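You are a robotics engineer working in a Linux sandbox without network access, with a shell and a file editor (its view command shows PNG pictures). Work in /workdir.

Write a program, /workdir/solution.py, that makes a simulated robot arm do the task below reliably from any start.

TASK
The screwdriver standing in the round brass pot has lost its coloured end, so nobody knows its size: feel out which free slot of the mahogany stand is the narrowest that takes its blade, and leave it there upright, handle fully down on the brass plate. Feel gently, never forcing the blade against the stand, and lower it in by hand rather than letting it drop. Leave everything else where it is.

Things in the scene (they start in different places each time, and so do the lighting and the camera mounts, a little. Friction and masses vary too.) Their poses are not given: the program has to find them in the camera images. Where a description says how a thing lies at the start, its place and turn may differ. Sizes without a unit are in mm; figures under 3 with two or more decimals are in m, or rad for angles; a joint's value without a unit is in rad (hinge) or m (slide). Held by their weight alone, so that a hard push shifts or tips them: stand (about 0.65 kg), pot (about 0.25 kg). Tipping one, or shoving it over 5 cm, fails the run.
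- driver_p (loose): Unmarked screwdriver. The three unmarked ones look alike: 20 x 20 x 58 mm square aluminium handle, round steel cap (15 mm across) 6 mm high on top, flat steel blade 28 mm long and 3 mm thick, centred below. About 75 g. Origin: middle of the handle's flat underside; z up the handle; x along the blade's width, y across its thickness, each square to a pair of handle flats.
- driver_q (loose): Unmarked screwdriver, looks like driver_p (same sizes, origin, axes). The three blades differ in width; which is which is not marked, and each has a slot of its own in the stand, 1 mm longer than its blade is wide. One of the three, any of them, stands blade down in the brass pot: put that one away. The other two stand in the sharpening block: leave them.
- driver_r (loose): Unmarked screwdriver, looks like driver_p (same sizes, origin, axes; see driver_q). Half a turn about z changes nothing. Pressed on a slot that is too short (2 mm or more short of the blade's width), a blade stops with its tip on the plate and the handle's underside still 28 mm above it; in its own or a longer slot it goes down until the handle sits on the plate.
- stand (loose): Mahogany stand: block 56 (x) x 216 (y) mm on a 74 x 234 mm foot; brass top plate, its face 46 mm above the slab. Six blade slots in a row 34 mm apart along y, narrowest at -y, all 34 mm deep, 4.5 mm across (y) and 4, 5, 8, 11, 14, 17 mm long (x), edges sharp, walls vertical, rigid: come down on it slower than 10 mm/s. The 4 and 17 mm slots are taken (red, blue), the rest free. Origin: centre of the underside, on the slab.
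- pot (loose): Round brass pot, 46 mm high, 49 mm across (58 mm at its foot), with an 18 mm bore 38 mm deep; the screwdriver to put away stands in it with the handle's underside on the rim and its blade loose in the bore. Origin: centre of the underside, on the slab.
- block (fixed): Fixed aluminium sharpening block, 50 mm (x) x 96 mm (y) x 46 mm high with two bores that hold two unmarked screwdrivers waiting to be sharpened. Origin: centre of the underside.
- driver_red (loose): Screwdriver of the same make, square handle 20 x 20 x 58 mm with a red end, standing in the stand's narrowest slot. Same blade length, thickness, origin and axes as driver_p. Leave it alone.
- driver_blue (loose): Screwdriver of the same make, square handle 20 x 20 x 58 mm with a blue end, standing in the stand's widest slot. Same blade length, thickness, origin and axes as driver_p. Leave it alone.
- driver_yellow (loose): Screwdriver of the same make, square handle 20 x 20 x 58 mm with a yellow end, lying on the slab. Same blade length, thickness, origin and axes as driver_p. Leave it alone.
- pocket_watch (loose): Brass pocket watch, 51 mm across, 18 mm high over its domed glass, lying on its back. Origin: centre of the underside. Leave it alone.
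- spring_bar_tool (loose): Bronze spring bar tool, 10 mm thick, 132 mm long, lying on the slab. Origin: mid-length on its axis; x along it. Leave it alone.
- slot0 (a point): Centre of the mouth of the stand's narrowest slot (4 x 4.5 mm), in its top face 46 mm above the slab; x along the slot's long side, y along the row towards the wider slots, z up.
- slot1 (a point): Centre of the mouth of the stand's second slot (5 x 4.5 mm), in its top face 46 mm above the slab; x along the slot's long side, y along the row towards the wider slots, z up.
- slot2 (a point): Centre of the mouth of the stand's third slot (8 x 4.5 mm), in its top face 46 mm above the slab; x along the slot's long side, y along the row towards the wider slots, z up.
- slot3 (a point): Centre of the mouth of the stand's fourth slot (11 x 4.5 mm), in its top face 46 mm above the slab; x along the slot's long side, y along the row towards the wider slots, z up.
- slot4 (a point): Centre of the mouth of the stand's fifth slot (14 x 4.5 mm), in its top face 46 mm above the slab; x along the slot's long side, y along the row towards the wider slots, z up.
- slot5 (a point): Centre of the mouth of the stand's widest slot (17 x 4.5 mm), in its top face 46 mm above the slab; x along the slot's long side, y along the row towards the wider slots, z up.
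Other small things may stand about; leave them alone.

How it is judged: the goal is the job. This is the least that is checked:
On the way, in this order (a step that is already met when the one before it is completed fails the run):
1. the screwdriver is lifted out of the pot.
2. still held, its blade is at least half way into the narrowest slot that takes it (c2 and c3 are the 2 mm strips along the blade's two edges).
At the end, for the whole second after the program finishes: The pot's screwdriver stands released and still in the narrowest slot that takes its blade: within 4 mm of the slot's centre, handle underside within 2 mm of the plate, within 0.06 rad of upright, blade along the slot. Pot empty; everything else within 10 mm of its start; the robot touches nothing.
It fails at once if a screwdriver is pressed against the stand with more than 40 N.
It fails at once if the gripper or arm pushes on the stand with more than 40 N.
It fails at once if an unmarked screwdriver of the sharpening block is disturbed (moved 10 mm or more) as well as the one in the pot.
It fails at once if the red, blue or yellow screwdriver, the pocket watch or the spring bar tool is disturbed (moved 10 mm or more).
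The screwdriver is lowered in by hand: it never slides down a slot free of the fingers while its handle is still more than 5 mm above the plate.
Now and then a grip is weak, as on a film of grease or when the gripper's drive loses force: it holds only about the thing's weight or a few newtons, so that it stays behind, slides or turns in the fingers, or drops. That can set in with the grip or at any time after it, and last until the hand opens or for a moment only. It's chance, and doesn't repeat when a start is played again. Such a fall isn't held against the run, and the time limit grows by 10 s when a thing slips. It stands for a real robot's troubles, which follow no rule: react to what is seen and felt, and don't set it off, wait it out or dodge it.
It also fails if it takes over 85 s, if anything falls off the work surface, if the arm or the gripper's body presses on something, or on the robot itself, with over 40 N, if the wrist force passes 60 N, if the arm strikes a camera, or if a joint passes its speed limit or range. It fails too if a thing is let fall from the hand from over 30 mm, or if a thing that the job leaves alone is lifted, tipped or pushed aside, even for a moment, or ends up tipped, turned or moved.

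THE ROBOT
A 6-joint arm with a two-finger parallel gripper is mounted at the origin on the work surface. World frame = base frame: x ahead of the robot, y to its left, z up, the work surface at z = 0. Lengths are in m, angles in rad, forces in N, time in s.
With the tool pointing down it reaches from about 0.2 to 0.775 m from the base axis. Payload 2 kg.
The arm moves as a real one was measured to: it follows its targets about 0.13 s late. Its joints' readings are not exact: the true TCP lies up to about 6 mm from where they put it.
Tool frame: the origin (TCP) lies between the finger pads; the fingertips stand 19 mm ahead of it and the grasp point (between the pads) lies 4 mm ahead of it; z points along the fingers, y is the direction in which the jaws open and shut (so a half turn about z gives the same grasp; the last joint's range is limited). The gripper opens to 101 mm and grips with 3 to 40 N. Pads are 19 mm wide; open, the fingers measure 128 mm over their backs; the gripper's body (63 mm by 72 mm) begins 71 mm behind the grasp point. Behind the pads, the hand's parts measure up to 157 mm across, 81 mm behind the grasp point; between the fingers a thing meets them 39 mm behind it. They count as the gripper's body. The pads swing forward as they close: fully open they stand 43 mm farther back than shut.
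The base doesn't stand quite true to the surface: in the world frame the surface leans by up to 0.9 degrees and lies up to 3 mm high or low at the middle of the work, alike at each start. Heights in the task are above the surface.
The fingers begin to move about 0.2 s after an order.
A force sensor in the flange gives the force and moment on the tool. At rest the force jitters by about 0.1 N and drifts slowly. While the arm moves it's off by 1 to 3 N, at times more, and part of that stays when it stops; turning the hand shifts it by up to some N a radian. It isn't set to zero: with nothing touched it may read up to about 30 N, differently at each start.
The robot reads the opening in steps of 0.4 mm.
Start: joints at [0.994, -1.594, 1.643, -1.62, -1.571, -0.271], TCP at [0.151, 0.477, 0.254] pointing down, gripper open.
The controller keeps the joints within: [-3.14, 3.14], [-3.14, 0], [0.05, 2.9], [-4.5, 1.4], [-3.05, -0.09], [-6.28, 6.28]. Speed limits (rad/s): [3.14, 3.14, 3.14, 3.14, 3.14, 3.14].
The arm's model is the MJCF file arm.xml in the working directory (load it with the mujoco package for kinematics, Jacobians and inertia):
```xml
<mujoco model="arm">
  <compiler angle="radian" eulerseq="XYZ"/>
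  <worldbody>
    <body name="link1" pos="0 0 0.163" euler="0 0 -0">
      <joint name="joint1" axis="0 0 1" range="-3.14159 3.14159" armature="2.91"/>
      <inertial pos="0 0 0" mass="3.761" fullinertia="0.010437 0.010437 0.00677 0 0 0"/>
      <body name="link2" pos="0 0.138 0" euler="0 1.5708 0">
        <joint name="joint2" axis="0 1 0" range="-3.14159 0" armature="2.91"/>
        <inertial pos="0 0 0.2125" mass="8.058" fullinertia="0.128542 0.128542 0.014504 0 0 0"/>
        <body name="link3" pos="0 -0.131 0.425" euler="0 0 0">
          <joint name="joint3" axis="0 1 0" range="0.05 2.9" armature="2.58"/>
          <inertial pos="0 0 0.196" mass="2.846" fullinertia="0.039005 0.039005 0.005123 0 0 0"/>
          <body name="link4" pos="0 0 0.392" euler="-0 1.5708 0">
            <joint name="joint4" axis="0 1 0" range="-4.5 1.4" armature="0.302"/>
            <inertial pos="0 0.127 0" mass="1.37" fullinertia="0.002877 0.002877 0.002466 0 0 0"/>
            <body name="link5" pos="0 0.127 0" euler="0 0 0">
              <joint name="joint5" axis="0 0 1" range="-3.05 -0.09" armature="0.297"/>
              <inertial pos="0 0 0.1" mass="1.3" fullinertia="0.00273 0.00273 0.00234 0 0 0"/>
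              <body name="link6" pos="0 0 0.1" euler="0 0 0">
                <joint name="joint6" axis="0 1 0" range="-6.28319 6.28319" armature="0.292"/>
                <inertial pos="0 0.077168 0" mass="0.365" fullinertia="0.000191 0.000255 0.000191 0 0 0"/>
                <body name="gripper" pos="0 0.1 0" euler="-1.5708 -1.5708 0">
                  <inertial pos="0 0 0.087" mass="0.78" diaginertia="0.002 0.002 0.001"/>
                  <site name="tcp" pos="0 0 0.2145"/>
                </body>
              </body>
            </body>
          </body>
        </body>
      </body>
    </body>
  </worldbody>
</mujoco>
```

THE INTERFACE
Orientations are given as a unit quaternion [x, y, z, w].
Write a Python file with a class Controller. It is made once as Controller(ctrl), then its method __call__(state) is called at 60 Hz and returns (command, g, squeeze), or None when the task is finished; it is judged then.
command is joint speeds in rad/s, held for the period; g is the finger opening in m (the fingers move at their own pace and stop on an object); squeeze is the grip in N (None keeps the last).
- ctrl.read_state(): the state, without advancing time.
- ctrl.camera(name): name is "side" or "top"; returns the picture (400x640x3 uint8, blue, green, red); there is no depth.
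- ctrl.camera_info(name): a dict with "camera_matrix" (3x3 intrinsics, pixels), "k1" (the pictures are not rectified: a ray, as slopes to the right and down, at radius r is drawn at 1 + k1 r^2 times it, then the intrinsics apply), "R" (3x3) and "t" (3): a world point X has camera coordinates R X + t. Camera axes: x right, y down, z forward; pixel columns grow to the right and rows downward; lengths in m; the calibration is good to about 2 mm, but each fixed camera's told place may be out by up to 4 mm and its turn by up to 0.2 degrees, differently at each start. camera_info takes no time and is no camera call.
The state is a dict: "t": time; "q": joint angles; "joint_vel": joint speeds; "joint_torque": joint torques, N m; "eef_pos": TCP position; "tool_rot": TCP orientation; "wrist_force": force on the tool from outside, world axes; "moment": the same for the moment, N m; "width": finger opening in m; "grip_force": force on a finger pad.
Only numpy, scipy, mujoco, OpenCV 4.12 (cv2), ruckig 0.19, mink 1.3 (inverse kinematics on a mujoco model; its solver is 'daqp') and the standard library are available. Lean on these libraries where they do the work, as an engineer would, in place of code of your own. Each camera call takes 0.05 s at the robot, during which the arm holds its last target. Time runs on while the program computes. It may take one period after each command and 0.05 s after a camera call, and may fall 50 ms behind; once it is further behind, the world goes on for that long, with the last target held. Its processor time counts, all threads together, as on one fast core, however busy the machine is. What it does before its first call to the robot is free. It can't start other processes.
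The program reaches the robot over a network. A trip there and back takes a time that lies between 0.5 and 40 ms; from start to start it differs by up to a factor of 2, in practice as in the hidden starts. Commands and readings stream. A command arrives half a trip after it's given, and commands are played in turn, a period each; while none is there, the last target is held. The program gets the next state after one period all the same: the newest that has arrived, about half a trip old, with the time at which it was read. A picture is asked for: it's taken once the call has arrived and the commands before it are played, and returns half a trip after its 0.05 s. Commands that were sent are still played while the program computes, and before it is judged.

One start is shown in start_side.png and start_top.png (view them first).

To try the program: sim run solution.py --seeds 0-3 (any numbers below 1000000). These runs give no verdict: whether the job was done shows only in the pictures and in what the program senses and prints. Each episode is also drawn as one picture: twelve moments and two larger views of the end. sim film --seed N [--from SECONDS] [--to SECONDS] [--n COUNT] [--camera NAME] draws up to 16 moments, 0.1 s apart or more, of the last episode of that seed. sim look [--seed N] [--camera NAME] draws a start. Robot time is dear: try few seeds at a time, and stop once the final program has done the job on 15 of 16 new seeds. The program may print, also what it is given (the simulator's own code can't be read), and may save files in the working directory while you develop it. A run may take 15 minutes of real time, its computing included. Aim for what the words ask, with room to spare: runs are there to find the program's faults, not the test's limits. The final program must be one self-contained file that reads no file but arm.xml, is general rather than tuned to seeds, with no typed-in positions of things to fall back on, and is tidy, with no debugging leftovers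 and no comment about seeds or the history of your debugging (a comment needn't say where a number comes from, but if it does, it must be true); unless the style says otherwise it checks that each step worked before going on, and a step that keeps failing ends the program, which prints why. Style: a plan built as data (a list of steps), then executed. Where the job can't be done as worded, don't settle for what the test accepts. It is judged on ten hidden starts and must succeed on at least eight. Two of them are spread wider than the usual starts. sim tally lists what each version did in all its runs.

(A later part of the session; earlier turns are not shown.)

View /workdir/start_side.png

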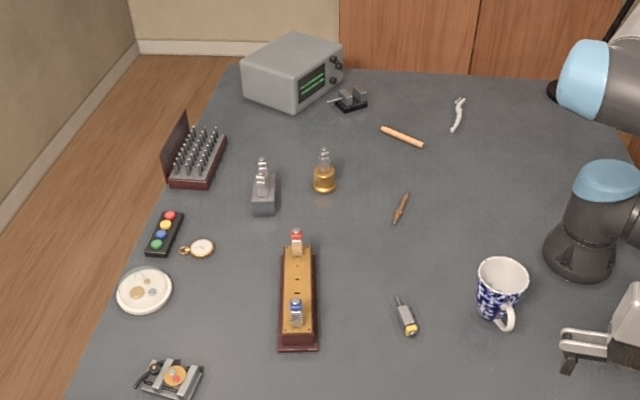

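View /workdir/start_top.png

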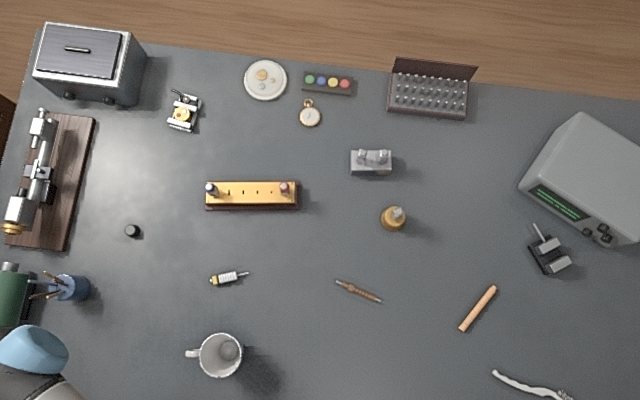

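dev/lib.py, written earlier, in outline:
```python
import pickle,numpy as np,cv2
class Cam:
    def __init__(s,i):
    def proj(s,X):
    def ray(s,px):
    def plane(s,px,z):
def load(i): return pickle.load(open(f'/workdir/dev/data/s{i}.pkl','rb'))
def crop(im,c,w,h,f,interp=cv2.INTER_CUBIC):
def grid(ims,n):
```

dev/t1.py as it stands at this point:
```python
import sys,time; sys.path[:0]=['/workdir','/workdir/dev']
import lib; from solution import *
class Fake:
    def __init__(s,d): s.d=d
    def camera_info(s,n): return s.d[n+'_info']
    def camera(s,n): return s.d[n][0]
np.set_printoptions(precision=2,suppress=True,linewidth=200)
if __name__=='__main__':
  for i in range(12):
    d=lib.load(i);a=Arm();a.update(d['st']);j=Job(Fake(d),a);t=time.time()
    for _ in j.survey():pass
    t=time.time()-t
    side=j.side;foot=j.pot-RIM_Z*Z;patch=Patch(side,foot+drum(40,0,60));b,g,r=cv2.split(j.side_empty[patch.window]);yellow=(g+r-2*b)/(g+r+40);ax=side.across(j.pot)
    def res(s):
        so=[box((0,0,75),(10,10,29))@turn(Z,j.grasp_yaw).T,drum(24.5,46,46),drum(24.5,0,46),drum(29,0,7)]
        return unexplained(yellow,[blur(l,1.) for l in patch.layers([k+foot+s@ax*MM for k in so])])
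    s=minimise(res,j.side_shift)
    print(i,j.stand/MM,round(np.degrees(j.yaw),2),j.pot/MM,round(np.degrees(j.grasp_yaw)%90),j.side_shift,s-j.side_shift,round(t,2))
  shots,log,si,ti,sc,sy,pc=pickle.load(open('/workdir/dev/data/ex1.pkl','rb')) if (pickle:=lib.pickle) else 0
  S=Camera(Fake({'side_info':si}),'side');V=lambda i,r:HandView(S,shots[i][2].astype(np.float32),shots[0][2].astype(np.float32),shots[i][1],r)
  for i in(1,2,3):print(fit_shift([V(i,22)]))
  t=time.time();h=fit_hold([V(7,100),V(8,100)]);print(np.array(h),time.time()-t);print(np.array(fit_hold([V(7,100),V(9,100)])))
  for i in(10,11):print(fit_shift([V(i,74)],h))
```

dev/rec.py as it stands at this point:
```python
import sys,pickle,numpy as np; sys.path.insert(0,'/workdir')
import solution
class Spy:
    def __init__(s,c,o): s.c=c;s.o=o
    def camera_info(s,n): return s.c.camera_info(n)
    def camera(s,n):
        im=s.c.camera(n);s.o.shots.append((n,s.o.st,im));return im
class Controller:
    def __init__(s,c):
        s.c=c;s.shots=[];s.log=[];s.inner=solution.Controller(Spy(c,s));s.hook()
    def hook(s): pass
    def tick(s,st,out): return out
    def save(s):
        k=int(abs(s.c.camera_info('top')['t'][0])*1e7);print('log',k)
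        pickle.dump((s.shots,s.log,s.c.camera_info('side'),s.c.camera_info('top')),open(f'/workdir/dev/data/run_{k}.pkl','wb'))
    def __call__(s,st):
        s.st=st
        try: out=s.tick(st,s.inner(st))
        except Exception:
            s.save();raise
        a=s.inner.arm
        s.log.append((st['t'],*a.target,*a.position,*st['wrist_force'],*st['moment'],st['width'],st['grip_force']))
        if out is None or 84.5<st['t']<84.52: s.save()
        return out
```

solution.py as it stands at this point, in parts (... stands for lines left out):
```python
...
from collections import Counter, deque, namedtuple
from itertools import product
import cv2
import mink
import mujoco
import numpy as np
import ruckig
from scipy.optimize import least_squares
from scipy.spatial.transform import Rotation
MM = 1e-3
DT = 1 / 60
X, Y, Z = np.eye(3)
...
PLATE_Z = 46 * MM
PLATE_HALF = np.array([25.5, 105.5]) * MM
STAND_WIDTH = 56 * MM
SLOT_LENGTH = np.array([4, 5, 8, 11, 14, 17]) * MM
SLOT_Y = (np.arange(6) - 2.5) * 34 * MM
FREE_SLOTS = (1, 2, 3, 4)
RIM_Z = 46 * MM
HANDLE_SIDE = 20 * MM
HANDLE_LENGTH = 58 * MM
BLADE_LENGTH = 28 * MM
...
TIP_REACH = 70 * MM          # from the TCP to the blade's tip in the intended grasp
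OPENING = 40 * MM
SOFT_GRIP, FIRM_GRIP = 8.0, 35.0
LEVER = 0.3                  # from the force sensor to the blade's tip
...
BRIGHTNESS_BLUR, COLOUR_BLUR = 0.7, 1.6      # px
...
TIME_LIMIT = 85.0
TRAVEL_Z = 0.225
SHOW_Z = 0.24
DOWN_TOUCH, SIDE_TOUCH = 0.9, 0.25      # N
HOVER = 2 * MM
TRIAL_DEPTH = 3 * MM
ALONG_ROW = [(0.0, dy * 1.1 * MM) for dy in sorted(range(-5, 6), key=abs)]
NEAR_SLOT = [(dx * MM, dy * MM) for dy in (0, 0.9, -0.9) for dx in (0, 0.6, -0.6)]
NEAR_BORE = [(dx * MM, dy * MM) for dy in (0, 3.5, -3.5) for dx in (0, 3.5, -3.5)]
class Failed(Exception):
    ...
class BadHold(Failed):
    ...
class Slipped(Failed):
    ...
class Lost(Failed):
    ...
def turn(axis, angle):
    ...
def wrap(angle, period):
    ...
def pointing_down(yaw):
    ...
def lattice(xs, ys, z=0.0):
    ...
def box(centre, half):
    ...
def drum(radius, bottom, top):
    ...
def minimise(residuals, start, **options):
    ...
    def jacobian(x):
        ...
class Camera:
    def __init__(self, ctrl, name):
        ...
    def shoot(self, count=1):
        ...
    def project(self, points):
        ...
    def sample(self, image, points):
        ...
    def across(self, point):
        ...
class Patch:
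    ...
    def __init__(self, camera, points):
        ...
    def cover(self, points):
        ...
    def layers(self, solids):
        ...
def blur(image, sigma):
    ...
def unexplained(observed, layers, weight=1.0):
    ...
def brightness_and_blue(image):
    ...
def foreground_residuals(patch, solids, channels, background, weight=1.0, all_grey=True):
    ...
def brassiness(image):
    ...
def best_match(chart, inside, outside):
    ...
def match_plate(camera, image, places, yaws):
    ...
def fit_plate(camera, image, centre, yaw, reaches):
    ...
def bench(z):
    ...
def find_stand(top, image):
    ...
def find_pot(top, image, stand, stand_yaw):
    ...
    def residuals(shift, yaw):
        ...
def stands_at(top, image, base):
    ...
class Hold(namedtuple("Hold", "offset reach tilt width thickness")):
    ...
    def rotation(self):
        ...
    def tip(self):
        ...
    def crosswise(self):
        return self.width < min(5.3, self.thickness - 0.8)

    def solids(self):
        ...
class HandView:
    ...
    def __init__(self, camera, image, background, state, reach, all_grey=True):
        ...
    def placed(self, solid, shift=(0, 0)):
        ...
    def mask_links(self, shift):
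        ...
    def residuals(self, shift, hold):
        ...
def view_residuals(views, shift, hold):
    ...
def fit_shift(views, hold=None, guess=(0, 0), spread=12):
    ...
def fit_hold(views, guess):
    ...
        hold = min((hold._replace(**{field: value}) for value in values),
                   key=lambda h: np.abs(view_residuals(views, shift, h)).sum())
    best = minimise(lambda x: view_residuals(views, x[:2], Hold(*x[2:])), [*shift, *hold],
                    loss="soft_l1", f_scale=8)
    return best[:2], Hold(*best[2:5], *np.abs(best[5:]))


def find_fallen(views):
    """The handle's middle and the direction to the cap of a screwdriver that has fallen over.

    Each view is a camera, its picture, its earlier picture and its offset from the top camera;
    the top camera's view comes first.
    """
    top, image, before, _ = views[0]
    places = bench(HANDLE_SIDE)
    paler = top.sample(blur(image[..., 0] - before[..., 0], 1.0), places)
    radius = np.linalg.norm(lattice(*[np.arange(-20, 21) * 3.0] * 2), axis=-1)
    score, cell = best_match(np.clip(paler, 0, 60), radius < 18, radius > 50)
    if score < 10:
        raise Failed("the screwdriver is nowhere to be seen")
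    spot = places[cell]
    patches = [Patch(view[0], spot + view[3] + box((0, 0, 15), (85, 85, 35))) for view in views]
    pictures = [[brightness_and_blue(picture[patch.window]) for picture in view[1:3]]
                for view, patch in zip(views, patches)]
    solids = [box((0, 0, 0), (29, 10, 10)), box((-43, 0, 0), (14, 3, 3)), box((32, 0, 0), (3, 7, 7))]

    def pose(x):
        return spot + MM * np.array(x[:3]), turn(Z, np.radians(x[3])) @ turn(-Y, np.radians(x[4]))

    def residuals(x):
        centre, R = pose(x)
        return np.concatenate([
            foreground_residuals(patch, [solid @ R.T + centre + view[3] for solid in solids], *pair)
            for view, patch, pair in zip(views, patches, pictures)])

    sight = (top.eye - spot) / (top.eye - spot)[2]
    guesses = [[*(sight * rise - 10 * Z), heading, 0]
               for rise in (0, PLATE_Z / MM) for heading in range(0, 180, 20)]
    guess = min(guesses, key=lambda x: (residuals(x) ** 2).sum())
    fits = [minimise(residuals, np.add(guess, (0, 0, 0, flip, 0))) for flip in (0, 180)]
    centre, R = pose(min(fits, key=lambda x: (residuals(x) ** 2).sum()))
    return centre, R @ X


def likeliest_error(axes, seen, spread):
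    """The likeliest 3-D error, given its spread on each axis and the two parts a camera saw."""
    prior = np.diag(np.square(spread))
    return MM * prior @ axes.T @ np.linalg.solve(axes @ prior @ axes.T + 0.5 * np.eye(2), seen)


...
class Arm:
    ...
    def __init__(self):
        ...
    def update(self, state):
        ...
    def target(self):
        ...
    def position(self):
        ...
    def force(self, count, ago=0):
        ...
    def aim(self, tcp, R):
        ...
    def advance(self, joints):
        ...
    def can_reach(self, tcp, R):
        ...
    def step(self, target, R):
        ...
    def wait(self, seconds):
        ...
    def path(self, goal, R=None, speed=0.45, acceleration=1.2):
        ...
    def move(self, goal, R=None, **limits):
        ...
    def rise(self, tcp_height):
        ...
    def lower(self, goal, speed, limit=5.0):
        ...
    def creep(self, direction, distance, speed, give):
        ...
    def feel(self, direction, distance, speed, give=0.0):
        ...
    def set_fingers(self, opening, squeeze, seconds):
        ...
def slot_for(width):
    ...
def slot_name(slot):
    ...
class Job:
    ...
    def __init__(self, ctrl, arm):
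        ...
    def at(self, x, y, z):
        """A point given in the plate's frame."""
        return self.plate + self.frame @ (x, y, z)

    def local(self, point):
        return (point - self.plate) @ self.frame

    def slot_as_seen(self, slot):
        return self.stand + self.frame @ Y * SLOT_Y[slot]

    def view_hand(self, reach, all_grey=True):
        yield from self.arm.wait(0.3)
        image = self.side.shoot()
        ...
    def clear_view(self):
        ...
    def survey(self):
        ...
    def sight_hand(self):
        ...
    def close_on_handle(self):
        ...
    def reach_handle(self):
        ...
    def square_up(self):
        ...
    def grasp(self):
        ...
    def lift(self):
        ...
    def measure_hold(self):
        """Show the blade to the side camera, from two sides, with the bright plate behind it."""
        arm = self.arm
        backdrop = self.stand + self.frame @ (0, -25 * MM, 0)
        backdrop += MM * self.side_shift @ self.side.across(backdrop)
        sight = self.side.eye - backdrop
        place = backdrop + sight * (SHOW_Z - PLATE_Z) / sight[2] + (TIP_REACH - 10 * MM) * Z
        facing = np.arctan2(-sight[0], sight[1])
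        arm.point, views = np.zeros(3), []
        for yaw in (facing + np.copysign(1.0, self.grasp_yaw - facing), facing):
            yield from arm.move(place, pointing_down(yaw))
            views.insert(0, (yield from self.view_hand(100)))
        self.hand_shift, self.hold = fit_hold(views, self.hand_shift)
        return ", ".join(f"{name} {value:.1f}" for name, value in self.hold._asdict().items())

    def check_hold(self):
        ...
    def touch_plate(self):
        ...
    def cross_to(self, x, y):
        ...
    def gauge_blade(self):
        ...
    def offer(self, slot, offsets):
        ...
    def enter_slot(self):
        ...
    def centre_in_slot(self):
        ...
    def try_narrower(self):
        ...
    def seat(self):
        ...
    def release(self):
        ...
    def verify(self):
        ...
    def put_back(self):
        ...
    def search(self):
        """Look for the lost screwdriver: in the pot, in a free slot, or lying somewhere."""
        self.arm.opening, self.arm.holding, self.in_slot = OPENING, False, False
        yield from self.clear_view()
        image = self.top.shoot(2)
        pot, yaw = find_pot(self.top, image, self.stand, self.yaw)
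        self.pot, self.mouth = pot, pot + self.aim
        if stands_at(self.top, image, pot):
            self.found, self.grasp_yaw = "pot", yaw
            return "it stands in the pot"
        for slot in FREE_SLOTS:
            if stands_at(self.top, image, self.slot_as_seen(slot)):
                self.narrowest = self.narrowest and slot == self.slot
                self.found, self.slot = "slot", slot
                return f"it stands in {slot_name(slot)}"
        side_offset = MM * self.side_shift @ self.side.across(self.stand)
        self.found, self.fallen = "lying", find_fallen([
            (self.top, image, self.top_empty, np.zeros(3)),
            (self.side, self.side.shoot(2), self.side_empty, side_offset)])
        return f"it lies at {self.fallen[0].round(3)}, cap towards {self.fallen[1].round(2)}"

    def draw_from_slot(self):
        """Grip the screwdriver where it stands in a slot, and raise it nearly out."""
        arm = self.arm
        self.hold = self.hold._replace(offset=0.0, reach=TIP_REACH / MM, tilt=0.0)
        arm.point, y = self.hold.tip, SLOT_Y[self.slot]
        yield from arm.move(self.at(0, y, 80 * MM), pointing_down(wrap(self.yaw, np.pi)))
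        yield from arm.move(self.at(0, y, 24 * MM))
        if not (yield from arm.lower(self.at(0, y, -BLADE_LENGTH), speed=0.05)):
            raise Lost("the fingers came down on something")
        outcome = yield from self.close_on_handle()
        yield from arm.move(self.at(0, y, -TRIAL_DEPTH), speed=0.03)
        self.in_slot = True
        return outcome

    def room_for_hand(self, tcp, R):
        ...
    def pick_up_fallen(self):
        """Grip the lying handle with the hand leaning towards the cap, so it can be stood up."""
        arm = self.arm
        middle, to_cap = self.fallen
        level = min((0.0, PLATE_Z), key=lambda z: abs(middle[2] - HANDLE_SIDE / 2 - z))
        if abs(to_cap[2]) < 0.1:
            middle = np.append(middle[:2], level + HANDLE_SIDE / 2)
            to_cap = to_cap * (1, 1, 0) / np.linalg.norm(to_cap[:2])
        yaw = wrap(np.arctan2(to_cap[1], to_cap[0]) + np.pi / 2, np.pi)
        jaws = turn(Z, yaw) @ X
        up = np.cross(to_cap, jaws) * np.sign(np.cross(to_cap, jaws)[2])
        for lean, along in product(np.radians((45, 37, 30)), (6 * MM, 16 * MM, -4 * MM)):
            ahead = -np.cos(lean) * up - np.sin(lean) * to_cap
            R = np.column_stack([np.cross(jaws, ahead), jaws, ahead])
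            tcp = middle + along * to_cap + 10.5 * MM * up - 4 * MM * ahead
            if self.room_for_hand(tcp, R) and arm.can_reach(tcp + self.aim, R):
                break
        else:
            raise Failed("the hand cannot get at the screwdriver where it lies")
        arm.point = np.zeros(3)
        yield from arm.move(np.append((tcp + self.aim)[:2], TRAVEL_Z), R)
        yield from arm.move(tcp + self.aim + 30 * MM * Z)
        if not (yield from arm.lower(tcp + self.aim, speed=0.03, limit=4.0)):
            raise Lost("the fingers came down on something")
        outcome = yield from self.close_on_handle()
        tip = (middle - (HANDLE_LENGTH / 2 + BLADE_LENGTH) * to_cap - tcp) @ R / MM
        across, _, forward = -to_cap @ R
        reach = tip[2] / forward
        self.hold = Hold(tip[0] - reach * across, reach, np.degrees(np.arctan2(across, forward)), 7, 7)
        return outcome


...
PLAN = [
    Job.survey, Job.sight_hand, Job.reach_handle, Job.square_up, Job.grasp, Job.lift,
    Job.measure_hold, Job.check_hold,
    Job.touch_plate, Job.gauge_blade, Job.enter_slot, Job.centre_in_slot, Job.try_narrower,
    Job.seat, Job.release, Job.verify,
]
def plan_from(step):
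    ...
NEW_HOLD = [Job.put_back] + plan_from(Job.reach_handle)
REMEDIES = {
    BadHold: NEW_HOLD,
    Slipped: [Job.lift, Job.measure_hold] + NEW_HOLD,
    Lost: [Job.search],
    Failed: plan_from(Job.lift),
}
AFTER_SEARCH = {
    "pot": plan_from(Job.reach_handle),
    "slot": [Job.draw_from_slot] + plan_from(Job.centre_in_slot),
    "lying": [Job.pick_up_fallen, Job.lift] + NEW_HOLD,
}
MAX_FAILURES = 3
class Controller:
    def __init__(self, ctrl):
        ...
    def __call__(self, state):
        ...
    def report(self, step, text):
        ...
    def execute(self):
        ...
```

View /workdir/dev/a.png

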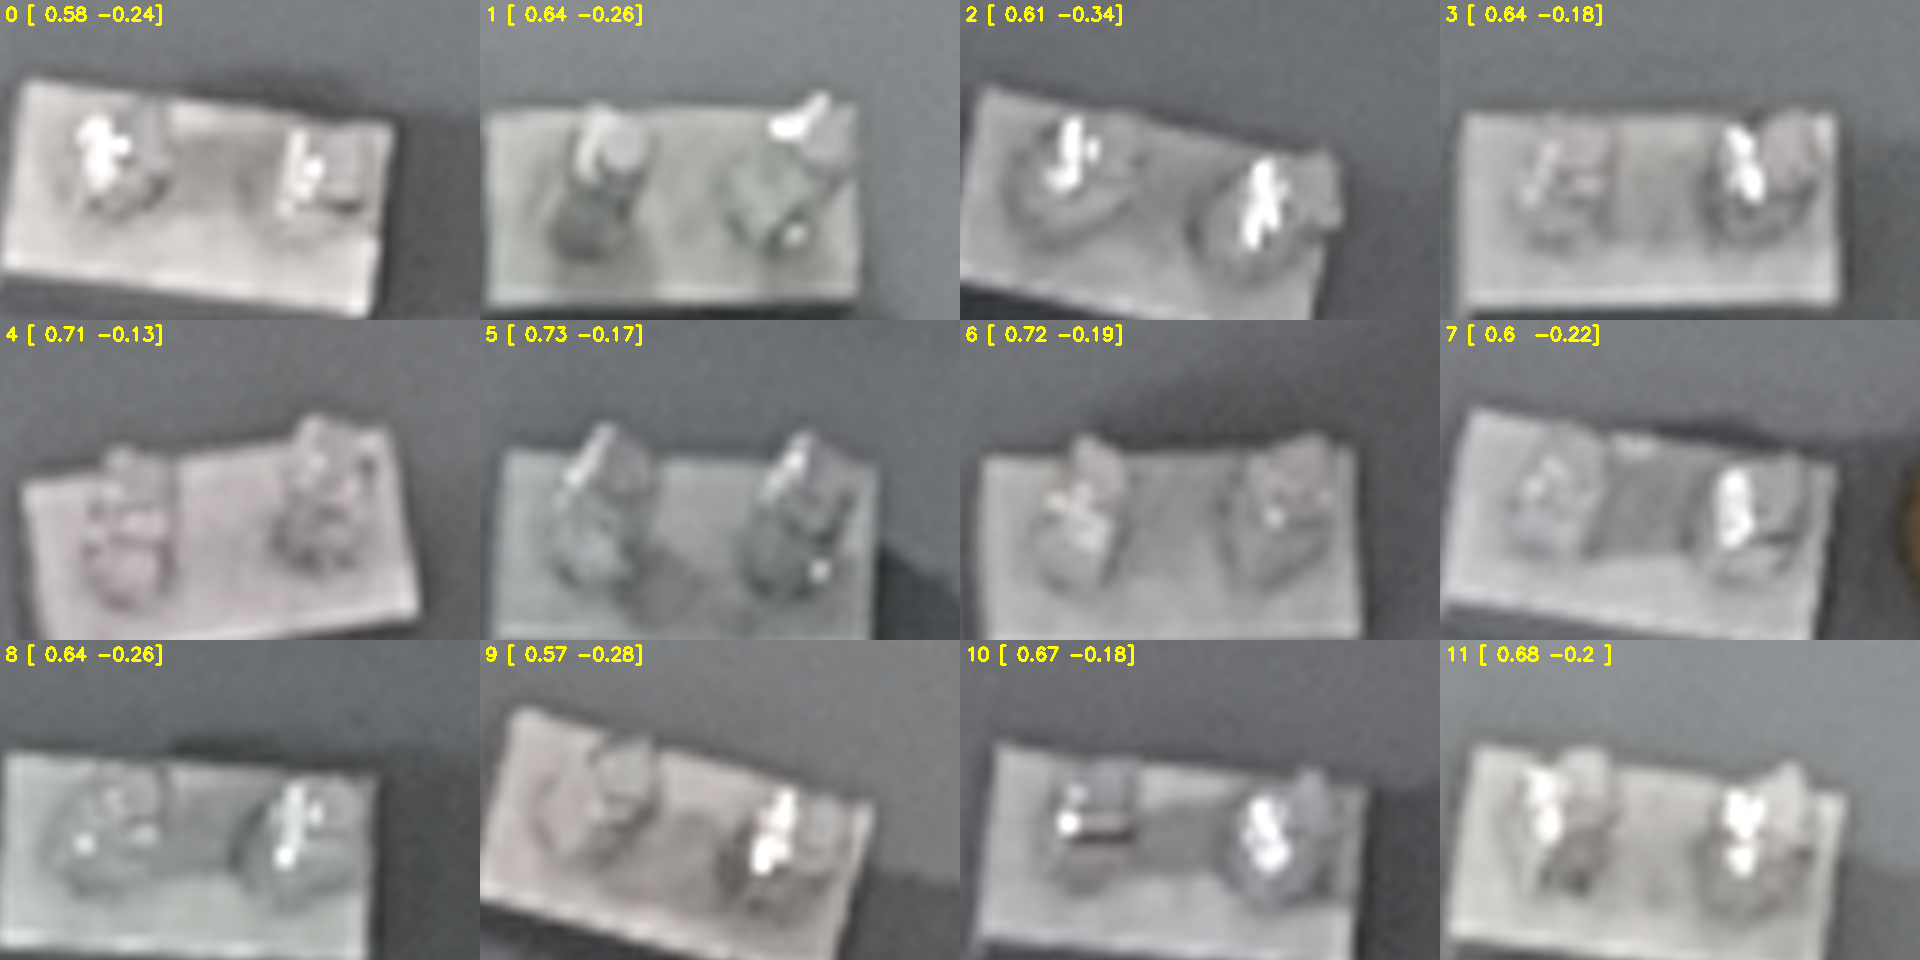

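```bash
cd /workdir/dev; python - <<'E'
import lib,numpy as np
d=lib.load(2);T=lib.Cam(d['top_info']);p=np.array([1403%480/1.5+150,162%360/1.5+80]);c=T.plane(p,.04).round(3)
for n,o in(('L',(.0005,.025)),('R',(-.009,-.024))):
    open(f'blk{n}.py','w').write(open('rec.py').read()+f'''
solution.OPENING=0.032
solution.find_pot=lambda *a:(np.array([{c[0]+o[0]},{c[1]+o[1]},.046]),-0.05)
''')
E
cd ..; sim run dev/blkL.py --seeds 2 | cut -c1-150; sim run dev/blkR.py --seeds 2 | cut -c1-150
```

```text
seed 2: ran (41.37 s, 0.3 s of it while the program computed)
  peaks (forces smoothed over 0.04 s; joint_speed as a share of its limit): {'wrist_N': 5.09, 'joint_speed': 0.56}
  printed:
      0.0 s  survey: stand at [ 0.473 -0.027], pot at [ 0.61 -0.31]
      3.2 s  sight_hand: aim corrected by [-2.   4.2 -2.2] mm
      4.8 s  reach_handle: the fingers are round the handle
      5.4 s  square_up: opening 20.0 mm
             the fingers closed to 20.0 mm with 2 N; letting go
      7.0 s  grasp: the fingers closed to 19.0 mm with 36 N
      8.3 s  lift: still in the fingers
     11.5 s  measure_hold: offset -3.8, reach 70.8, tilt 1.5, width 5.8, thickness 2.7
     11.8 s  check_hold: the blade lies along the jaws
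     16.1 s  touch_plate: plate corrected by [-3.1  2.5 -1.9] mm
     23.1 s  gauge_blade: the blade feels 6.9 mm wide
     25.6 s  enter_slot: the 8 mm slot takes the blade
     28.9 s  centre_in_slot: 1.1 mm of play along the 8 mm slot
     31.6 s  try_narrower: no free slot narrower than the 8 mm slot takes it
     38.2 s  seat: handle on the plate, blade 27.6 mm deep
     38.8 s  release: FAILED, the fingers did not open
     39.4 s  release: FAILED, the fingers did not open
     40.0 s  release: FAILED, the fingers did not open
    Giving up: release has failed 3 times.
    log 558061
seed 2 drawn, picture: /workdir/pics/film_34_2.png
1 run
seed 2: ran (43.02 s, 0.33 s of it while the program computed)
  peaks (forces smoothed over 0.04 s; joint_speed as a share of its limit): {'wrist_N': 5.99, 'joint_speed': 0.56}
  printed:
      0.0 s  survey: stand at [ 0.473 -0.027], pot at [ 0.601 -0.359]
      3.3 s  sight_hand: aim corrected by [-2.4  3.4 -2. ] mm
      4.9 s  reach_handle: the fingers are round the handle
             opening 20.4 mm; turning -3 degrees
             opening 20.4 mm; turning 3 degrees
      7.9 s  square_up: opening 20.0 mm
      8.2 s  grasp: the fingers closed to 19.0 mm with 37 N
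      9.5 s  lift: still in the fingers
     12.8 s  measure_hold: offset -3.2, reach 70.6, tilt 1.9, width 12.1, thickness 2.8
     13.0 s  check_hold: the blade lies along the jaws
     17.0 s  touch_plate: plate corrected by [-4.6  5.2 -0.3] mm
     24.1 s  gauge_blade: the blade feels 12.9 mm wide
     27.4 s  enter_slot: the 14 mm slot takes the blade
     30.5 s  centre_in_slot: 1.1 mm of play along the 14 mm slot
     33.2 s  try_narrower: no free slot narrower than the 14 mm slot takes it
     39.9 s  seat: handle on the plate, blade 27.6 mm deep
     40.5 s  release: FAILED, the fingers did not open
     41.1 s  release: FAILED, the fingers did not open
     41.7 s  release: FAILED, the fingers did not open
    Giving up: release has failed 3 times.
    log 558061
seed 2 drawn, picture: /workdir/pics/film_35_2.png
1 run
```

```bash
cd /workdir; sed -i 's/min(5.3, self.thickness - 0.8)/min(5.0, self.thickness)/' solution.py
cat > dev/mk.py <<'E'
import sys
name,after,delay,dur=sys.argv[1:5]
open(f'/workdir/dev/{name}.py','w').write(open('/workdir/dev/rec.py').read()+f'''
def hook(s):
    s.t0=None;old=s.inner.report
    def rep(step,text):
        if step.__name__=="{after}" and s.t0 is None: s.t0=s.st['t']+{delay}
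        old(step,text)
    s.inner.report=rep
def tick(s,st,out):
    if out is not None and s.t0 is not None and s.t0<=st['t']<s.t0+{dur} and out[1]==0: return out[0],0.0215,out[2]
    return out
Controller.hook=hook;Controller.tick=tick
''')
E
python dev/mk.py dA grasp 0.0 0.9; python dev/mk.py dB lift 0.4 0.5; python dev/mk.py dC enter_slot 0.5 0.5
sim run dev/dA.py --seeds 0 | cut -c1-150;sim run dev/dB.py --seeds 4 | cut -c1-150; sim run dev/dC.py --seeds 9 | cut -c1-150
```

```text
seed 0: ran (67.87 s, 0.69 s of it while the program computed)
  peaks (forces smoothed over 0.04 s; joint_speed as a share of its limit): {'wrist_N': 7.27, 'joint_speed': 0.65}
  printed:
      0.0 s  survey: stand at [0.435 0.148], pot at [ 0.437 -0.166]
      2.9 s  sight_hand: aim corrected by [-0.9  0.8 -0.4] mm
      4.4 s  reach_handle: the fingers are round the handle
             opening 20.4 mm; turning -3 degrees
             opening 21.4 mm; turning 6 degrees
      7.5 s  square_up: opening 19.7 mm
      7.8 s  grasp: the fingers closed to 19.3 mm with 37 N
      8.9 s  lift: FAILED, the screwdriver has left the fingers
     11.4 s  search: it stands in the pot
     14.7 s  reach_handle: the fingers are round the handle
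             opening 20.7 mm; turning -4 degrees
             opening 21.1 mm; turning 5 degrees
     17.7 s  square_up: opening 19.7 mm
     18.0 s  grasp: the fingers closed to 19.0 mm with 38 N
     19.4 s  lift: still in the fingers
     22.5 s  measure_hold: offset -0.1, reach 69.3, tilt 1.2, width 3.0, thickness 9.4
     22.8 s  check_hold: FAILED, the blade lies across the jaws; a finger would meet the next handle
     28.1 s  put_back: it stands in the pot
     31.0 s  reach_handle: the fingers are round the handle
     31.5 s  square_up: opening 19.7 mm
     31.8 s  grasp: the fingers closed to 19.0 mm with 37 N
     33.2 s  lift: still in the fingers
     36.3 s  measure_hold: offset -0.9, reach 69.3, tilt 1.1, width 9.5, thickness 3.3
     36.6 s  check_hold: the blade lies along the jaws
     40.6 s  touch_plate: plate corrected by [-2.9  2.6 -0.8] mm
     47.9 s  gauge_blade: the blade feels 9.9 mm wide
     50.3 s  enter_slot: the 11 mm slot takes the blade
     53.6 s  centre_in_slot: 1.1 mm of play along the 11 mm slot
     56.3 s  try_narrower: no free slot narrower than the 11 mm slot takes it
     63.0 s  seat: handle on the plate, blade 27.7 mm deep
     64.2 s  release: hand clear
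     66.4 s  verify: the screwdriver stands in the 11 mm slot
    log 443210
seed 0 drawn, picture: /workdir/pics/film_36_0.png
1 run
seed 4: ran (11.12 s, 0.4 s of it while the program computed)
  peaks (forces smoothed over 0.04 s; joint_speed as a share of its limit): {'wrist_N': 3.23, 'joint_speed': 0.51}
  printed:
      0.0 s  survey: stand at [0.594 0.209], pot at [ 0.396 -0.156]
      2.7 s  sight_hand: aim corrected by [ 4.5  1.5 -0.7] mm
      4.3 s  reach_handle: the fingers are round the handle
      4.8 s  square_up: opening 19.7 mm
      5.2 s  grasp: the fingers closed to 19.0 mm with 37 N
      6.5 s  lift: still in the fingers
      7.7 s  measure_hold: FAILED, the screwdriver has left the fingers
      9.3 s  search: it lies at [0.521 0.151 0.016], cap towards [-0.04 -0.96 -0.27]
      9.3 s  pick_up_fallen: FAILED, the hand cannot get at the screwdriver where it lies
      9.3 s  pick_up_fallen: FAILED, the hand cannot get at the screwdriver where it lies
      9.3 s  pick_up_fallen: FAILED, the hand cannot get at the screwdriver where it lies
    Giving up: pick_up_fallen has failed 3 times.
    log 838528
seed 4 drawn, picture: /workdir/pics/film_37_4.png
1 run
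seed 9: ran (70.44 s, 0.81 s of it while the program computed)
  peaks (forces smoothed over 0.04 s; joint_speed as a share of its limit): {'wrist_N': 6.33, 'joint_speed': 0.71}
  printed:
      0.0 s  survey: stand at [0.498 0.058], pot at [ 0.416 -0.228]
      3.0 s  sight_hand: aim corrected by [-1.8  0.1 -0. ] mm
      4.5 s  reach_handle: the fingers are round the handle
             opening 20.7 mm; turning -4 degrees
      6.3 s  square_up: opening 19.7 mm
      6.6 s  grasp: the fingers closed to 19.0 mm with 38 N
      7.9 s  lift: still in the fingers
     11.1 s  measure_hold: offset 1.6, reach 68.0, tilt -0.5, width 10.0, thickness 4.4
     11.3 s  check_hold: the blade lies along the jaws
     15.1 s  touch_plate: plate corrected by [-2.4  3.6  1. ] mm
     22.5 s  gauge_blade: the blade feels 9.8 mm wide
     25.0 s  enter_slot: the 11 mm slot takes the blade
     28.9 s  centre_in_slot: 1.2 mm of play along the 11 mm slot
     29.8 s  try_narrower: FAILED, the blade is still in the slot after lifting
     31.0 s  lift: still in the fingers
     33.6 s  measure_hold: offset -4.2, reach 93.4, tilt 2.8, width 10.3, thickness 3.0
     33.9 s  check_hold: FAILED, the screwdriver has moved in the fingers
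     39.0 s  put_back: it stands in the pot
     40.8 s  reach_handle: the fingers are round the handle
     41.3 s  square_up: opening 19.7 mm
     41.6 s  grasp: the fingers closed to 19.0 mm with 37 N
     43.0 s  lift: still in the fingers
     46.1 s  measure_hold: offset -0.1, reach 67.6, tilt 0.4, width 10.1, thickness 4.2
     46.4 s  check_hold: the blade lies along the jaws
     50.2 s  touch_plate: plate corrected by [ 0.6 -1.   0.4] mm
     50.2 s  gauge_blade: known already
     52.5 s  enter_slot: the 11 mm slot takes the blade
     56.0 s  centre_in_slot: 1.1 mm of play along the 11 mm slot
     58.6 s  try_narrower: no free slot narrower than the 11 mm slot takes it
     65.3 s  seat: handle on the plate, blade 27.7 mm deep
     66.5 s  release: hand clear
     69.0 s  verify: the screwdriver stands in the 11 mm slot
    log 259477
seed 9 drawn, picture: /workdir/pics/film_38_9.png
1 run
```

```bash
cd /workdir/dev; cat > v6.py <<'E'
from t1 import *; import pickle
k=sys.argv[1];shots,log,si,ti=pickle.load(open(f'data/run_{k}.pkl','rb'));c=np.array(eval(sys.argv[2]))
o=[]
for n,i in(('top',ti),('side',si)):
    C=lib.Cam(i);ims=[s[2] for s in shots if s[0]==n and np.linalg.norm(s[1]['eef_pos'][:2]-[.15,.477])<.02];o.append(lib.crop(ims[int(sys.argv[3]) if len(sys.argv)>3 else 2],C.proj(c),120,100,7))
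cv2.imwrite('a.png',np.hstack(o))
E
python v6.py 838528 "[.521,.151,.016]"
```

View /workdir/dev/a.png

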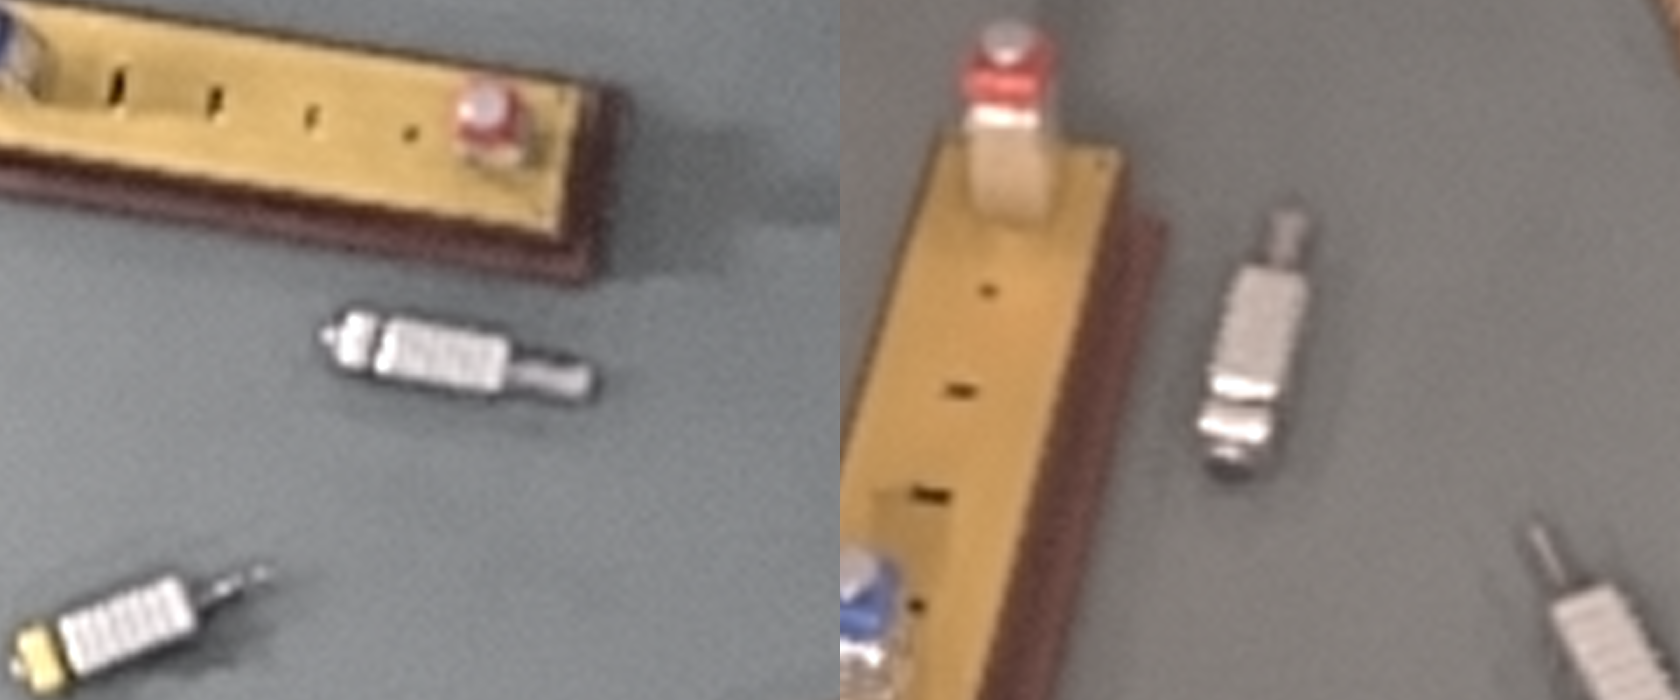

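```bash
cd /workdir; python - <<'E'
s=open('solution.py').read()
i=s.index('    sight = (top.eye - spot) / (top.eye - spot)[2]');j=s.index('def likeliest_error')
s=s[:i]+'''    def best(poses):
        return min(poses, key=lambda x: (residuals(x) ** 2).sum())

    sight = (top.eye - spot) / (top.eye - spot)[2]
    *place, heading, _ = best([*(sight * rise - 10 * Z), heading, 0] for heading in range(0, 180, 15)
                              for rise in (0, PLATE_Z / MM))
    along = turn(Z, np.radians(heading)) @ X
    starts = [best([*(place + along * d), heading + flip, 0] for d in range(-24, 25, 4))
              for flip in (0, 180)]
    centre, R = pose(best(minimise(residuals, start) for start in starts))
    return centre, R @ X


'''+s[j:]
open('solution.py','w').write(s)
E
cd dev; cat > t3.py <<'E'
from t1 import *; import pickle
def show(j,views,c,a):
    o=[]
    for cam,im,_,off in views:
        m=cam.project(c);k=lib.crop(im.clip(0,255).astype(np.uint8),m,60,60,4)
        for t,col in((35,(0,0,255)),(29,(0,255,0)),(-29,(0,255,0)),(-57,(255,0,0))): cv2.circle(k,tuple(((cam.project(c+off+a*t*MM)-m)*4+120).astype(int).tolist()),3,col,-1)
        o.append(k)
    return o
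o=[]
for k in sys.argv[1:]:
    shots,log,si,ti=pickle.load(open(f'data/run_{k}.pkl','rb'));g=lambda n:[s[2] for s in shots if s[0]==n and np.linalg.norm(s[1]['eef_pos'][:2]-[.15,.477])<.02]
    d={'top':g('top'),'side':g('side'),'top_info':ti,'side_info':si};a=Arm();a.update(shots[0][1]);j=Job(Fake(d),a);list(j.survey())
    V=[(j.top,d['top'][2].astype(np.float32),j.top_empty,np.zeros(3)),(j.side,d['side'][2].astype(np.float32),j.side_empty,MM*j.side_shift@j.side.across(j.stand))]
    t=time.time();c,ax=find_fallen(V);print(k,c/MM,ax,time.time()-t);o+=show(j,V,c,ax)
P=[(140,332),(600,300),(1044,320),(1566,302),(85,625),(592,650),(1035,668),(1556,630),(93,1020),(602,1025),(1044,993),(1558,1043)]
for i in range(12):
    d=lib.load(i);a=Arm();a.update(d['st']);j=Job(Fake(d),a);list(j.survey())
    X0=lib.Cam(d['top_info']).plane(np.array([P[i][0]%480/1.5+150,P[i][1]%360/1.5+80]),.015)+[0,-.01,0];V=[]
    for cam,im,off in((j.top,d['top'],np.zeros(3)),(j.side,d['side'],MM*j.side_shift@j.side.across(j.stand))):
        m=np.zeros((400,640),np.uint8);cv2.fillConvexPoly(m,cv2.convexHull(cam.project(X0+box((0,0,0),(33,58,10))).astype(np.int32)),1)
        bg=im[0].astype(np.float32);bg[m>0]=np.median(bg[m>0],0);V.append((cam,im[1].astype(np.float32),bg,off))
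    c,ax=find_fallen(V);print(i,c/MM,ax);o+=show(j,V,c,ax)
cv2.imwrite('a.png',lib.grid(o,8))
E
OMP_NUM_THREADS=1 python t3.py 838528
```

View /workdir/dev/a.png

```text
838528 [521.1  151.2   13.13] [0.06 0.97 0.23] 0.29515957832336426
0 [341.37 144.9   12.9 ] [-0.14  0.97  0.19]
1 [395.67 202.8   12.44] [-0.44  0.89  0.11]
2 [351.07 233.85  16.42] [-0.34  0.92  0.18]
3 [356.01 198.49  12.01] [-0.06  0.98  0.19]
4 [413.47 246.78  15.63] [-0.37  0.91  0.16]
5 [399.07 197.45  13.14] [-0.32  0.94  0.13]
6 [372.17 247.3   14.76] [ 0.11 -0.96 -0.26]
7 [405.02 193.25  14.05] [-0.25 -0.95 -0.2 ]
8 [378.72 210.34  13.61] [0.01 0.98 0.21]
9 [391.84 190.47  15.57] [ 0.11 -0.97 -0.21]
10 [400.2  231.89  15.59] [-0.13 -0.96 -0.25]
11 [346.01 207.18  16.49] [-0.45  0.89  0.04]
```

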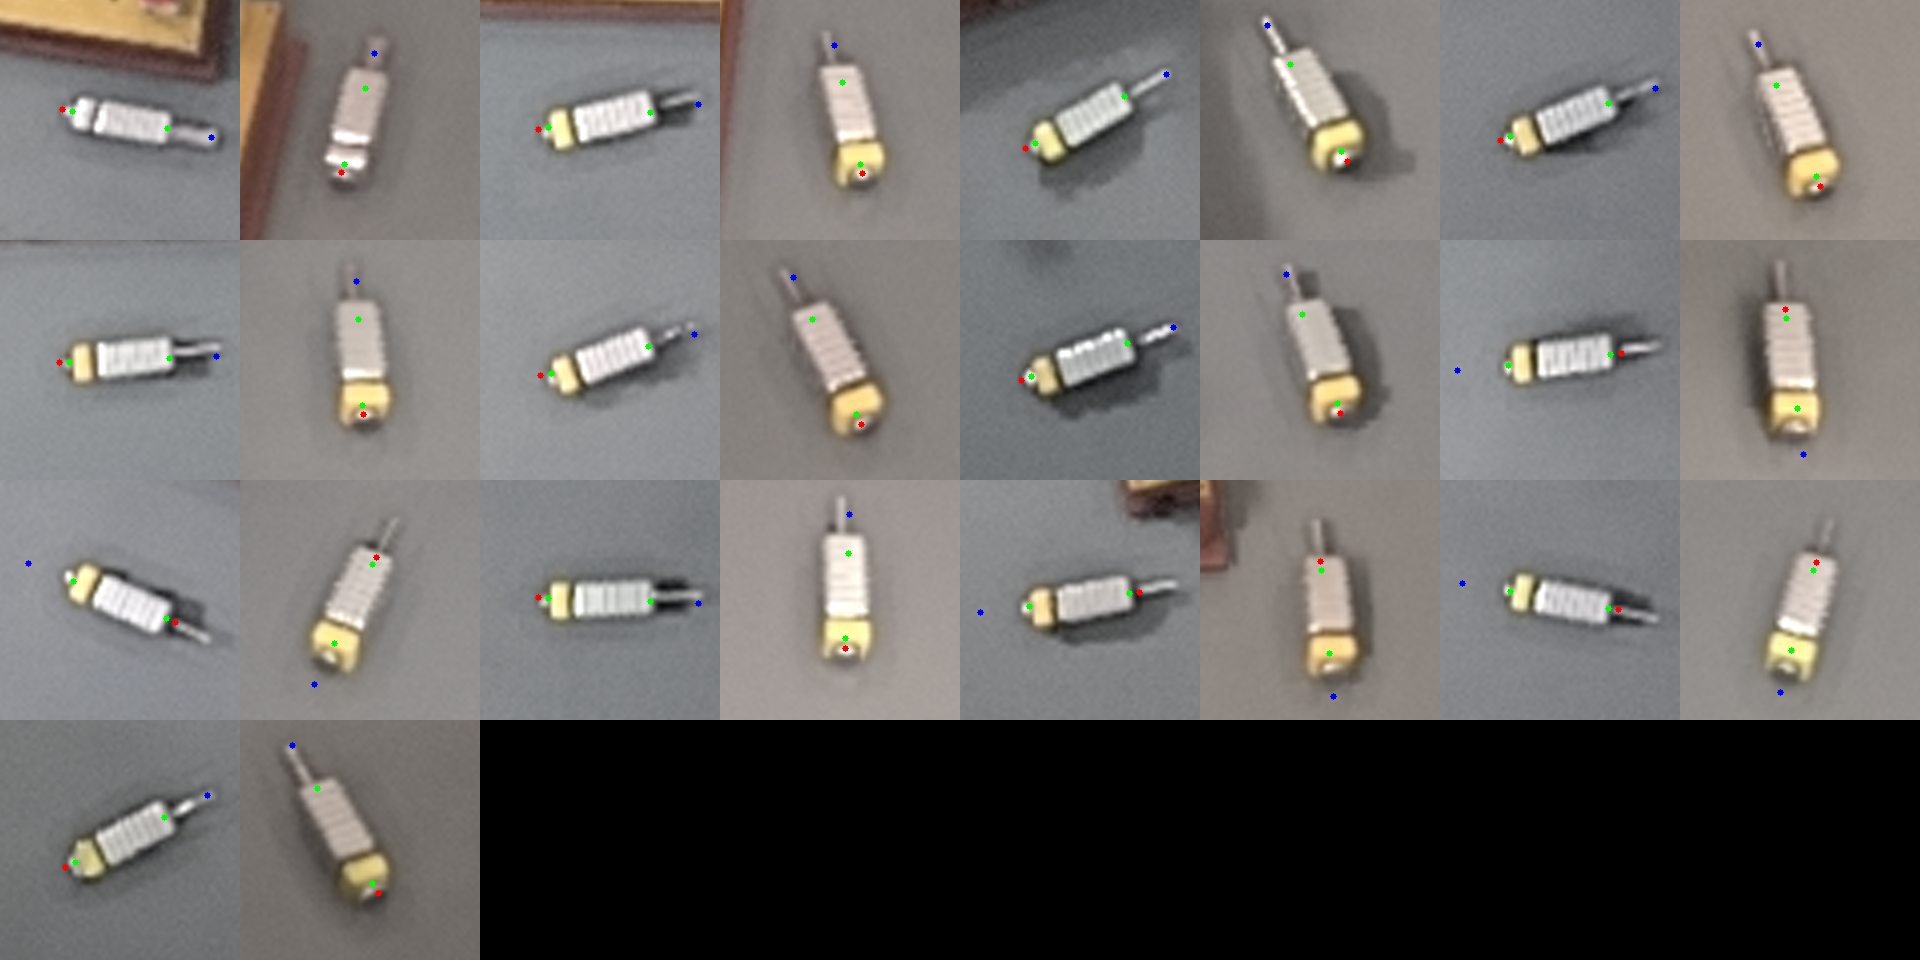

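```bash
cd /workdir; python - <<'E'
s=open('solution.py').read()
def rep(a,b):
    global s
    assert s.count(a)==1,(s.count(a),a)
    s=s.replace(a,b)
def between(a,b,new):
    global s
    i=s.index(a);j=s.index(b,i) if b else len(s)
    s=s[:i]+new+s[j:]
between('def find_fallen','def likeliest_error','''def find_fallen(top, image, before, level):
    """The middle and heading of a handle that lies flat at some level, and was not there before."""
    places = bench(level + HANDLE_SIDE)
    paler = top.sample(blur(image[..., 0] - before[..., 0], 1.0), places)
    radius = np.linalg.norm(lattice(*[np.arange(-20, 21) * 3.0] * 2), axis=-1)
    score, cell = best_match(np.clip(paler, 0, 60), radius < 18, radius > 50)
    if score < 10:
        raise Failed("the screwdriver is nowhere to be seen")
    spot = places[cell] - HANDLE_SIDE / 2 * Z
    patch = Patch(top, spot + box((0, 0, 0), (70, 70, 10)))
    pictures = [brightness_and_blue(picture[patch.window]) for picture in (image, before)]

    def residuals(x):
        handle = box((0, 0, 0), (30, 10, 10)) @ turn(Z, np.radians(x[2])).T
        return foreground_residuals(patch, [handle + spot + MM * np.append(x[:2], 0)], *pictures)

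    starts = [(d * np.cos(a), d * np.sin(a), np.degrees(a))
              for a in np.radians(np.arange(0, 180, 15)) for d in range(-18, 19, 6)]
    best = minimise(residuals, min(starts, key=lambda x: (residuals(x) ** 2).sum()))
    return spot + MM * np.append(best[:2], 0), np.radians(best[2])


def blade_evidence(camera, image, before, middle, heading):
    """The strength of new edges where the blade would be if it pointed along the heading."""
    strip = lattice(np.arange(41, 55.0) * MM, np.arange(-9, 10.0) * MM) @ turn(Z, heading).T
    profile = camera.sample((image - before).mean(2), middle + strip).mean(0)
    return np.abs(np.diff(profile, 2)).sum()


''')
between('        side_offset = MM','    def draw_from_slot','''        middle, heading = find_fallen(self.top, image, self.top_empty, 0.0)
        if (np.abs((middle - self.stand) @ self.frame)[:2] < PLATE_HALF + 8 * MM).all():
            middle, heading = find_fallen(self.top, image, self.top_empty, PLATE_Z)
        views = [(self.top, image, self.top_empty, middle),
                 (self.side, self.side.shoot(2), self.side_empty, self.as_side_sees(middle))]
        heading = max(heading, heading + np.pi, key=lambda h: sum(blade_evidence(*v, h) for v in views))
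        self.found, self.fallen = "lying", (middle, heading)
        return f"it lies at {middle.round(3)}, pointing at {np.degrees(heading):.0f} degrees"

''')
between('        middle, to_cap = self.fallen','            R = np.column_stack([np.cross(jaws, ahead)','''        middle, heading = self.fallen
        to_cap, jaws = -turn(Z, heading) @ X, turn(Z, wrap(heading + np.pi / 2, np.pi)) @ X
        for lean, along in product(np.radians((45, 37, 30)), (6 * MM, 16 * MM, -4 * MM)):
            ahead = -np.cos(lean) * Z - np.sin(lean) * to_cap
''')
rep("10.5 * MM * up -","10.5 * MM * Z -")
rep('''        backdrop = self.stand + self.frame @ (0, -25 * MM, 0)
        backdrop += MM * self.side_shift @ self.side.across(backdrop)
''','''        backdrop = self.as_side_sees(self.stand + self.frame @ (0, -25 * MM, 0))
''')
rep('''    def slot_as_seen(self, slot):''','''    def as_side_sees(self, point):
        return point + MM * self.side_shift @ self.side.across(point)

    def slot_as_seen(self, slot):''')
open('solution.py','w').write(s)
t=open('dev/t3.py').read()
t=t.replace("def show(",'''def ff(V):
    m,h=find_fallen(*V[0][:3],0.);e=[sum(blade_evidence(*v[:3],m+v[3],a) for v in V) for a in(h,h+np.pi)];print(np.round(e),end=' ')
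    return m,-turn(Z,h+np.pi*np.argmax(e))@X
def show(''').replace("find_fallen(V)","ff(V)")
open('dev/t3.py','w').write(t)
E
cd dev; OMP_NUM_THREADS=1 python t3.py 838528; cd ..; sim run dev/dB.py --seeds 4-5 | cut -c1-150
```

```text
[ 18. 147.] 838528 [521.79 152.7   10.  ] [0.11 0.99 0.  ] 0.058666229248046875
[ 19. 229.] 0 [341.79 146.53  10.  ] [-0.23  0.97  0.  ]
[ 16. 333.] 1 [395.89 203.25  10.  ] [-0.45  0.89  0.  ]
[ 13. 177.] 2 [351.24 235.83  10.  ] [-0.4   0.92  0.  ]
[ 18. 232.] 3 [357.19 199.98  10.  ] [-0.13  0.99  0.  ]
[ 18. 165.] 4 [414.54 249.13  10.  ] [-0.45  0.89  0.  ]
[ 14. 326.] 5 [398.95 199.23  10.  ] [-0.33  0.94  0.  ]
[ 13. 300.] 6 [372.5  251.22  10.  ] [-0.15  0.99  0.  ]
[ 19. 243.] 7 [406.23 197.24  10.  ] [0.29 0.96 0.  ]
[ 17. 283.] 8 [379.2  212.94  10.  ] [-0.05  1.    0.  ]
[ 19. 259.] 9 [392.21 193.9   10.  ] [-0.14  0.99  0.  ]
[ 18. 208.] 10 [400.84 235.78  10.  ] [0.15 0.99 0.  ]
[ 17. 256.] 11 [346.33 208.1   10.  ] [-0.45  0.89  0.  ]
seed 4: ran (10.95 s, 0.23 s of it while the program computed)
  peaks (forces smoothed over 0.04 s; joint_speed as a share of its limit): {'wrist_N': 3.25, 'joint_speed': 0.51}
  printed:
      0.0 s  survey: stand at [0.594 0.209], pot at [ 0.396 -0.156]
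      2.8 s  sight_hand: aim corrected by [ 4.5  1.5 -0.7] mm
      4.3 s  reach_handle: the fingers are round the handle
      4.9 s  square_up: opening 19.7 mm
      5.2 s  grasp: the fingers closed to 19.0 mm with 37 N
      6.5 s  lift: still in the fingers
      7.7 s  measure_hold: FAILED, the screwdriver has left the fingers
      9.3 s  search: it lies at [0.522 0.151 0.01 ], pointing at 265 degrees
      9.3 s  pick_up_fallen: FAILED, the hand cannot get at the screwdriver where it lies
      9.3 s  pick_up_fallen: FAILED, the hand cannot get at the screwdriver where it lies
      9.3 s  pick_up_fallen: FAILED, the hand cannot get at the screwdriver where it lies
    Giving up: pick_up_fallen has failed 3 times.
    log 838528
seed 5: ran (12.59 s, 0.23 s of it while the program computed)
  peaks (forces smoothed over 0.04 s; joint_speed as a share of its limit): {'wrist_N': 3.06, 'joint_speed': 0.73}
  printed:
      0.0 s  survey: stand at [0.546 0.206], pot at [ 0.467 -0.238]
      3.0 s  sight_hand: aim corrected by [ 3.5  1.  -0.4] mm
      4.6 s  reach_handle: the fingers are round the handle
      5.1 s  square_up: opening 19.7 mm
             the fingers closed to 19.7 mm with 17 N; letting go
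      6.7 s  grasp: the fingers closed to 19.0 mm with 38 N
      8.1 s  lift: still in the fingers
      9.2 s  measure_hold: FAILED, the screwdriver has left the fingers
     10.9 s  search: it lies at [0.519 0.052 0.01 ], pointing at 256 degrees
     10.9 s  pick_up_fallen: FAILED, the hand cannot get at the screwdriver where it lies
     10.9 s  pick_up_fallen: FAILED, the hand cannot get at the screwdriver where it lies
     10.9 s  pick_up_fallen: FAILED, the hand cannot get at the screwdriver where it lies
    Giving up: pick_up_fallen has failed 3 times.
    log 363382
seed 4 drawn, picture: /workdir/pics/film_40_4.png
seed 5 drawn, picture: /workdir/pics/film_40_5.png
2 run
```

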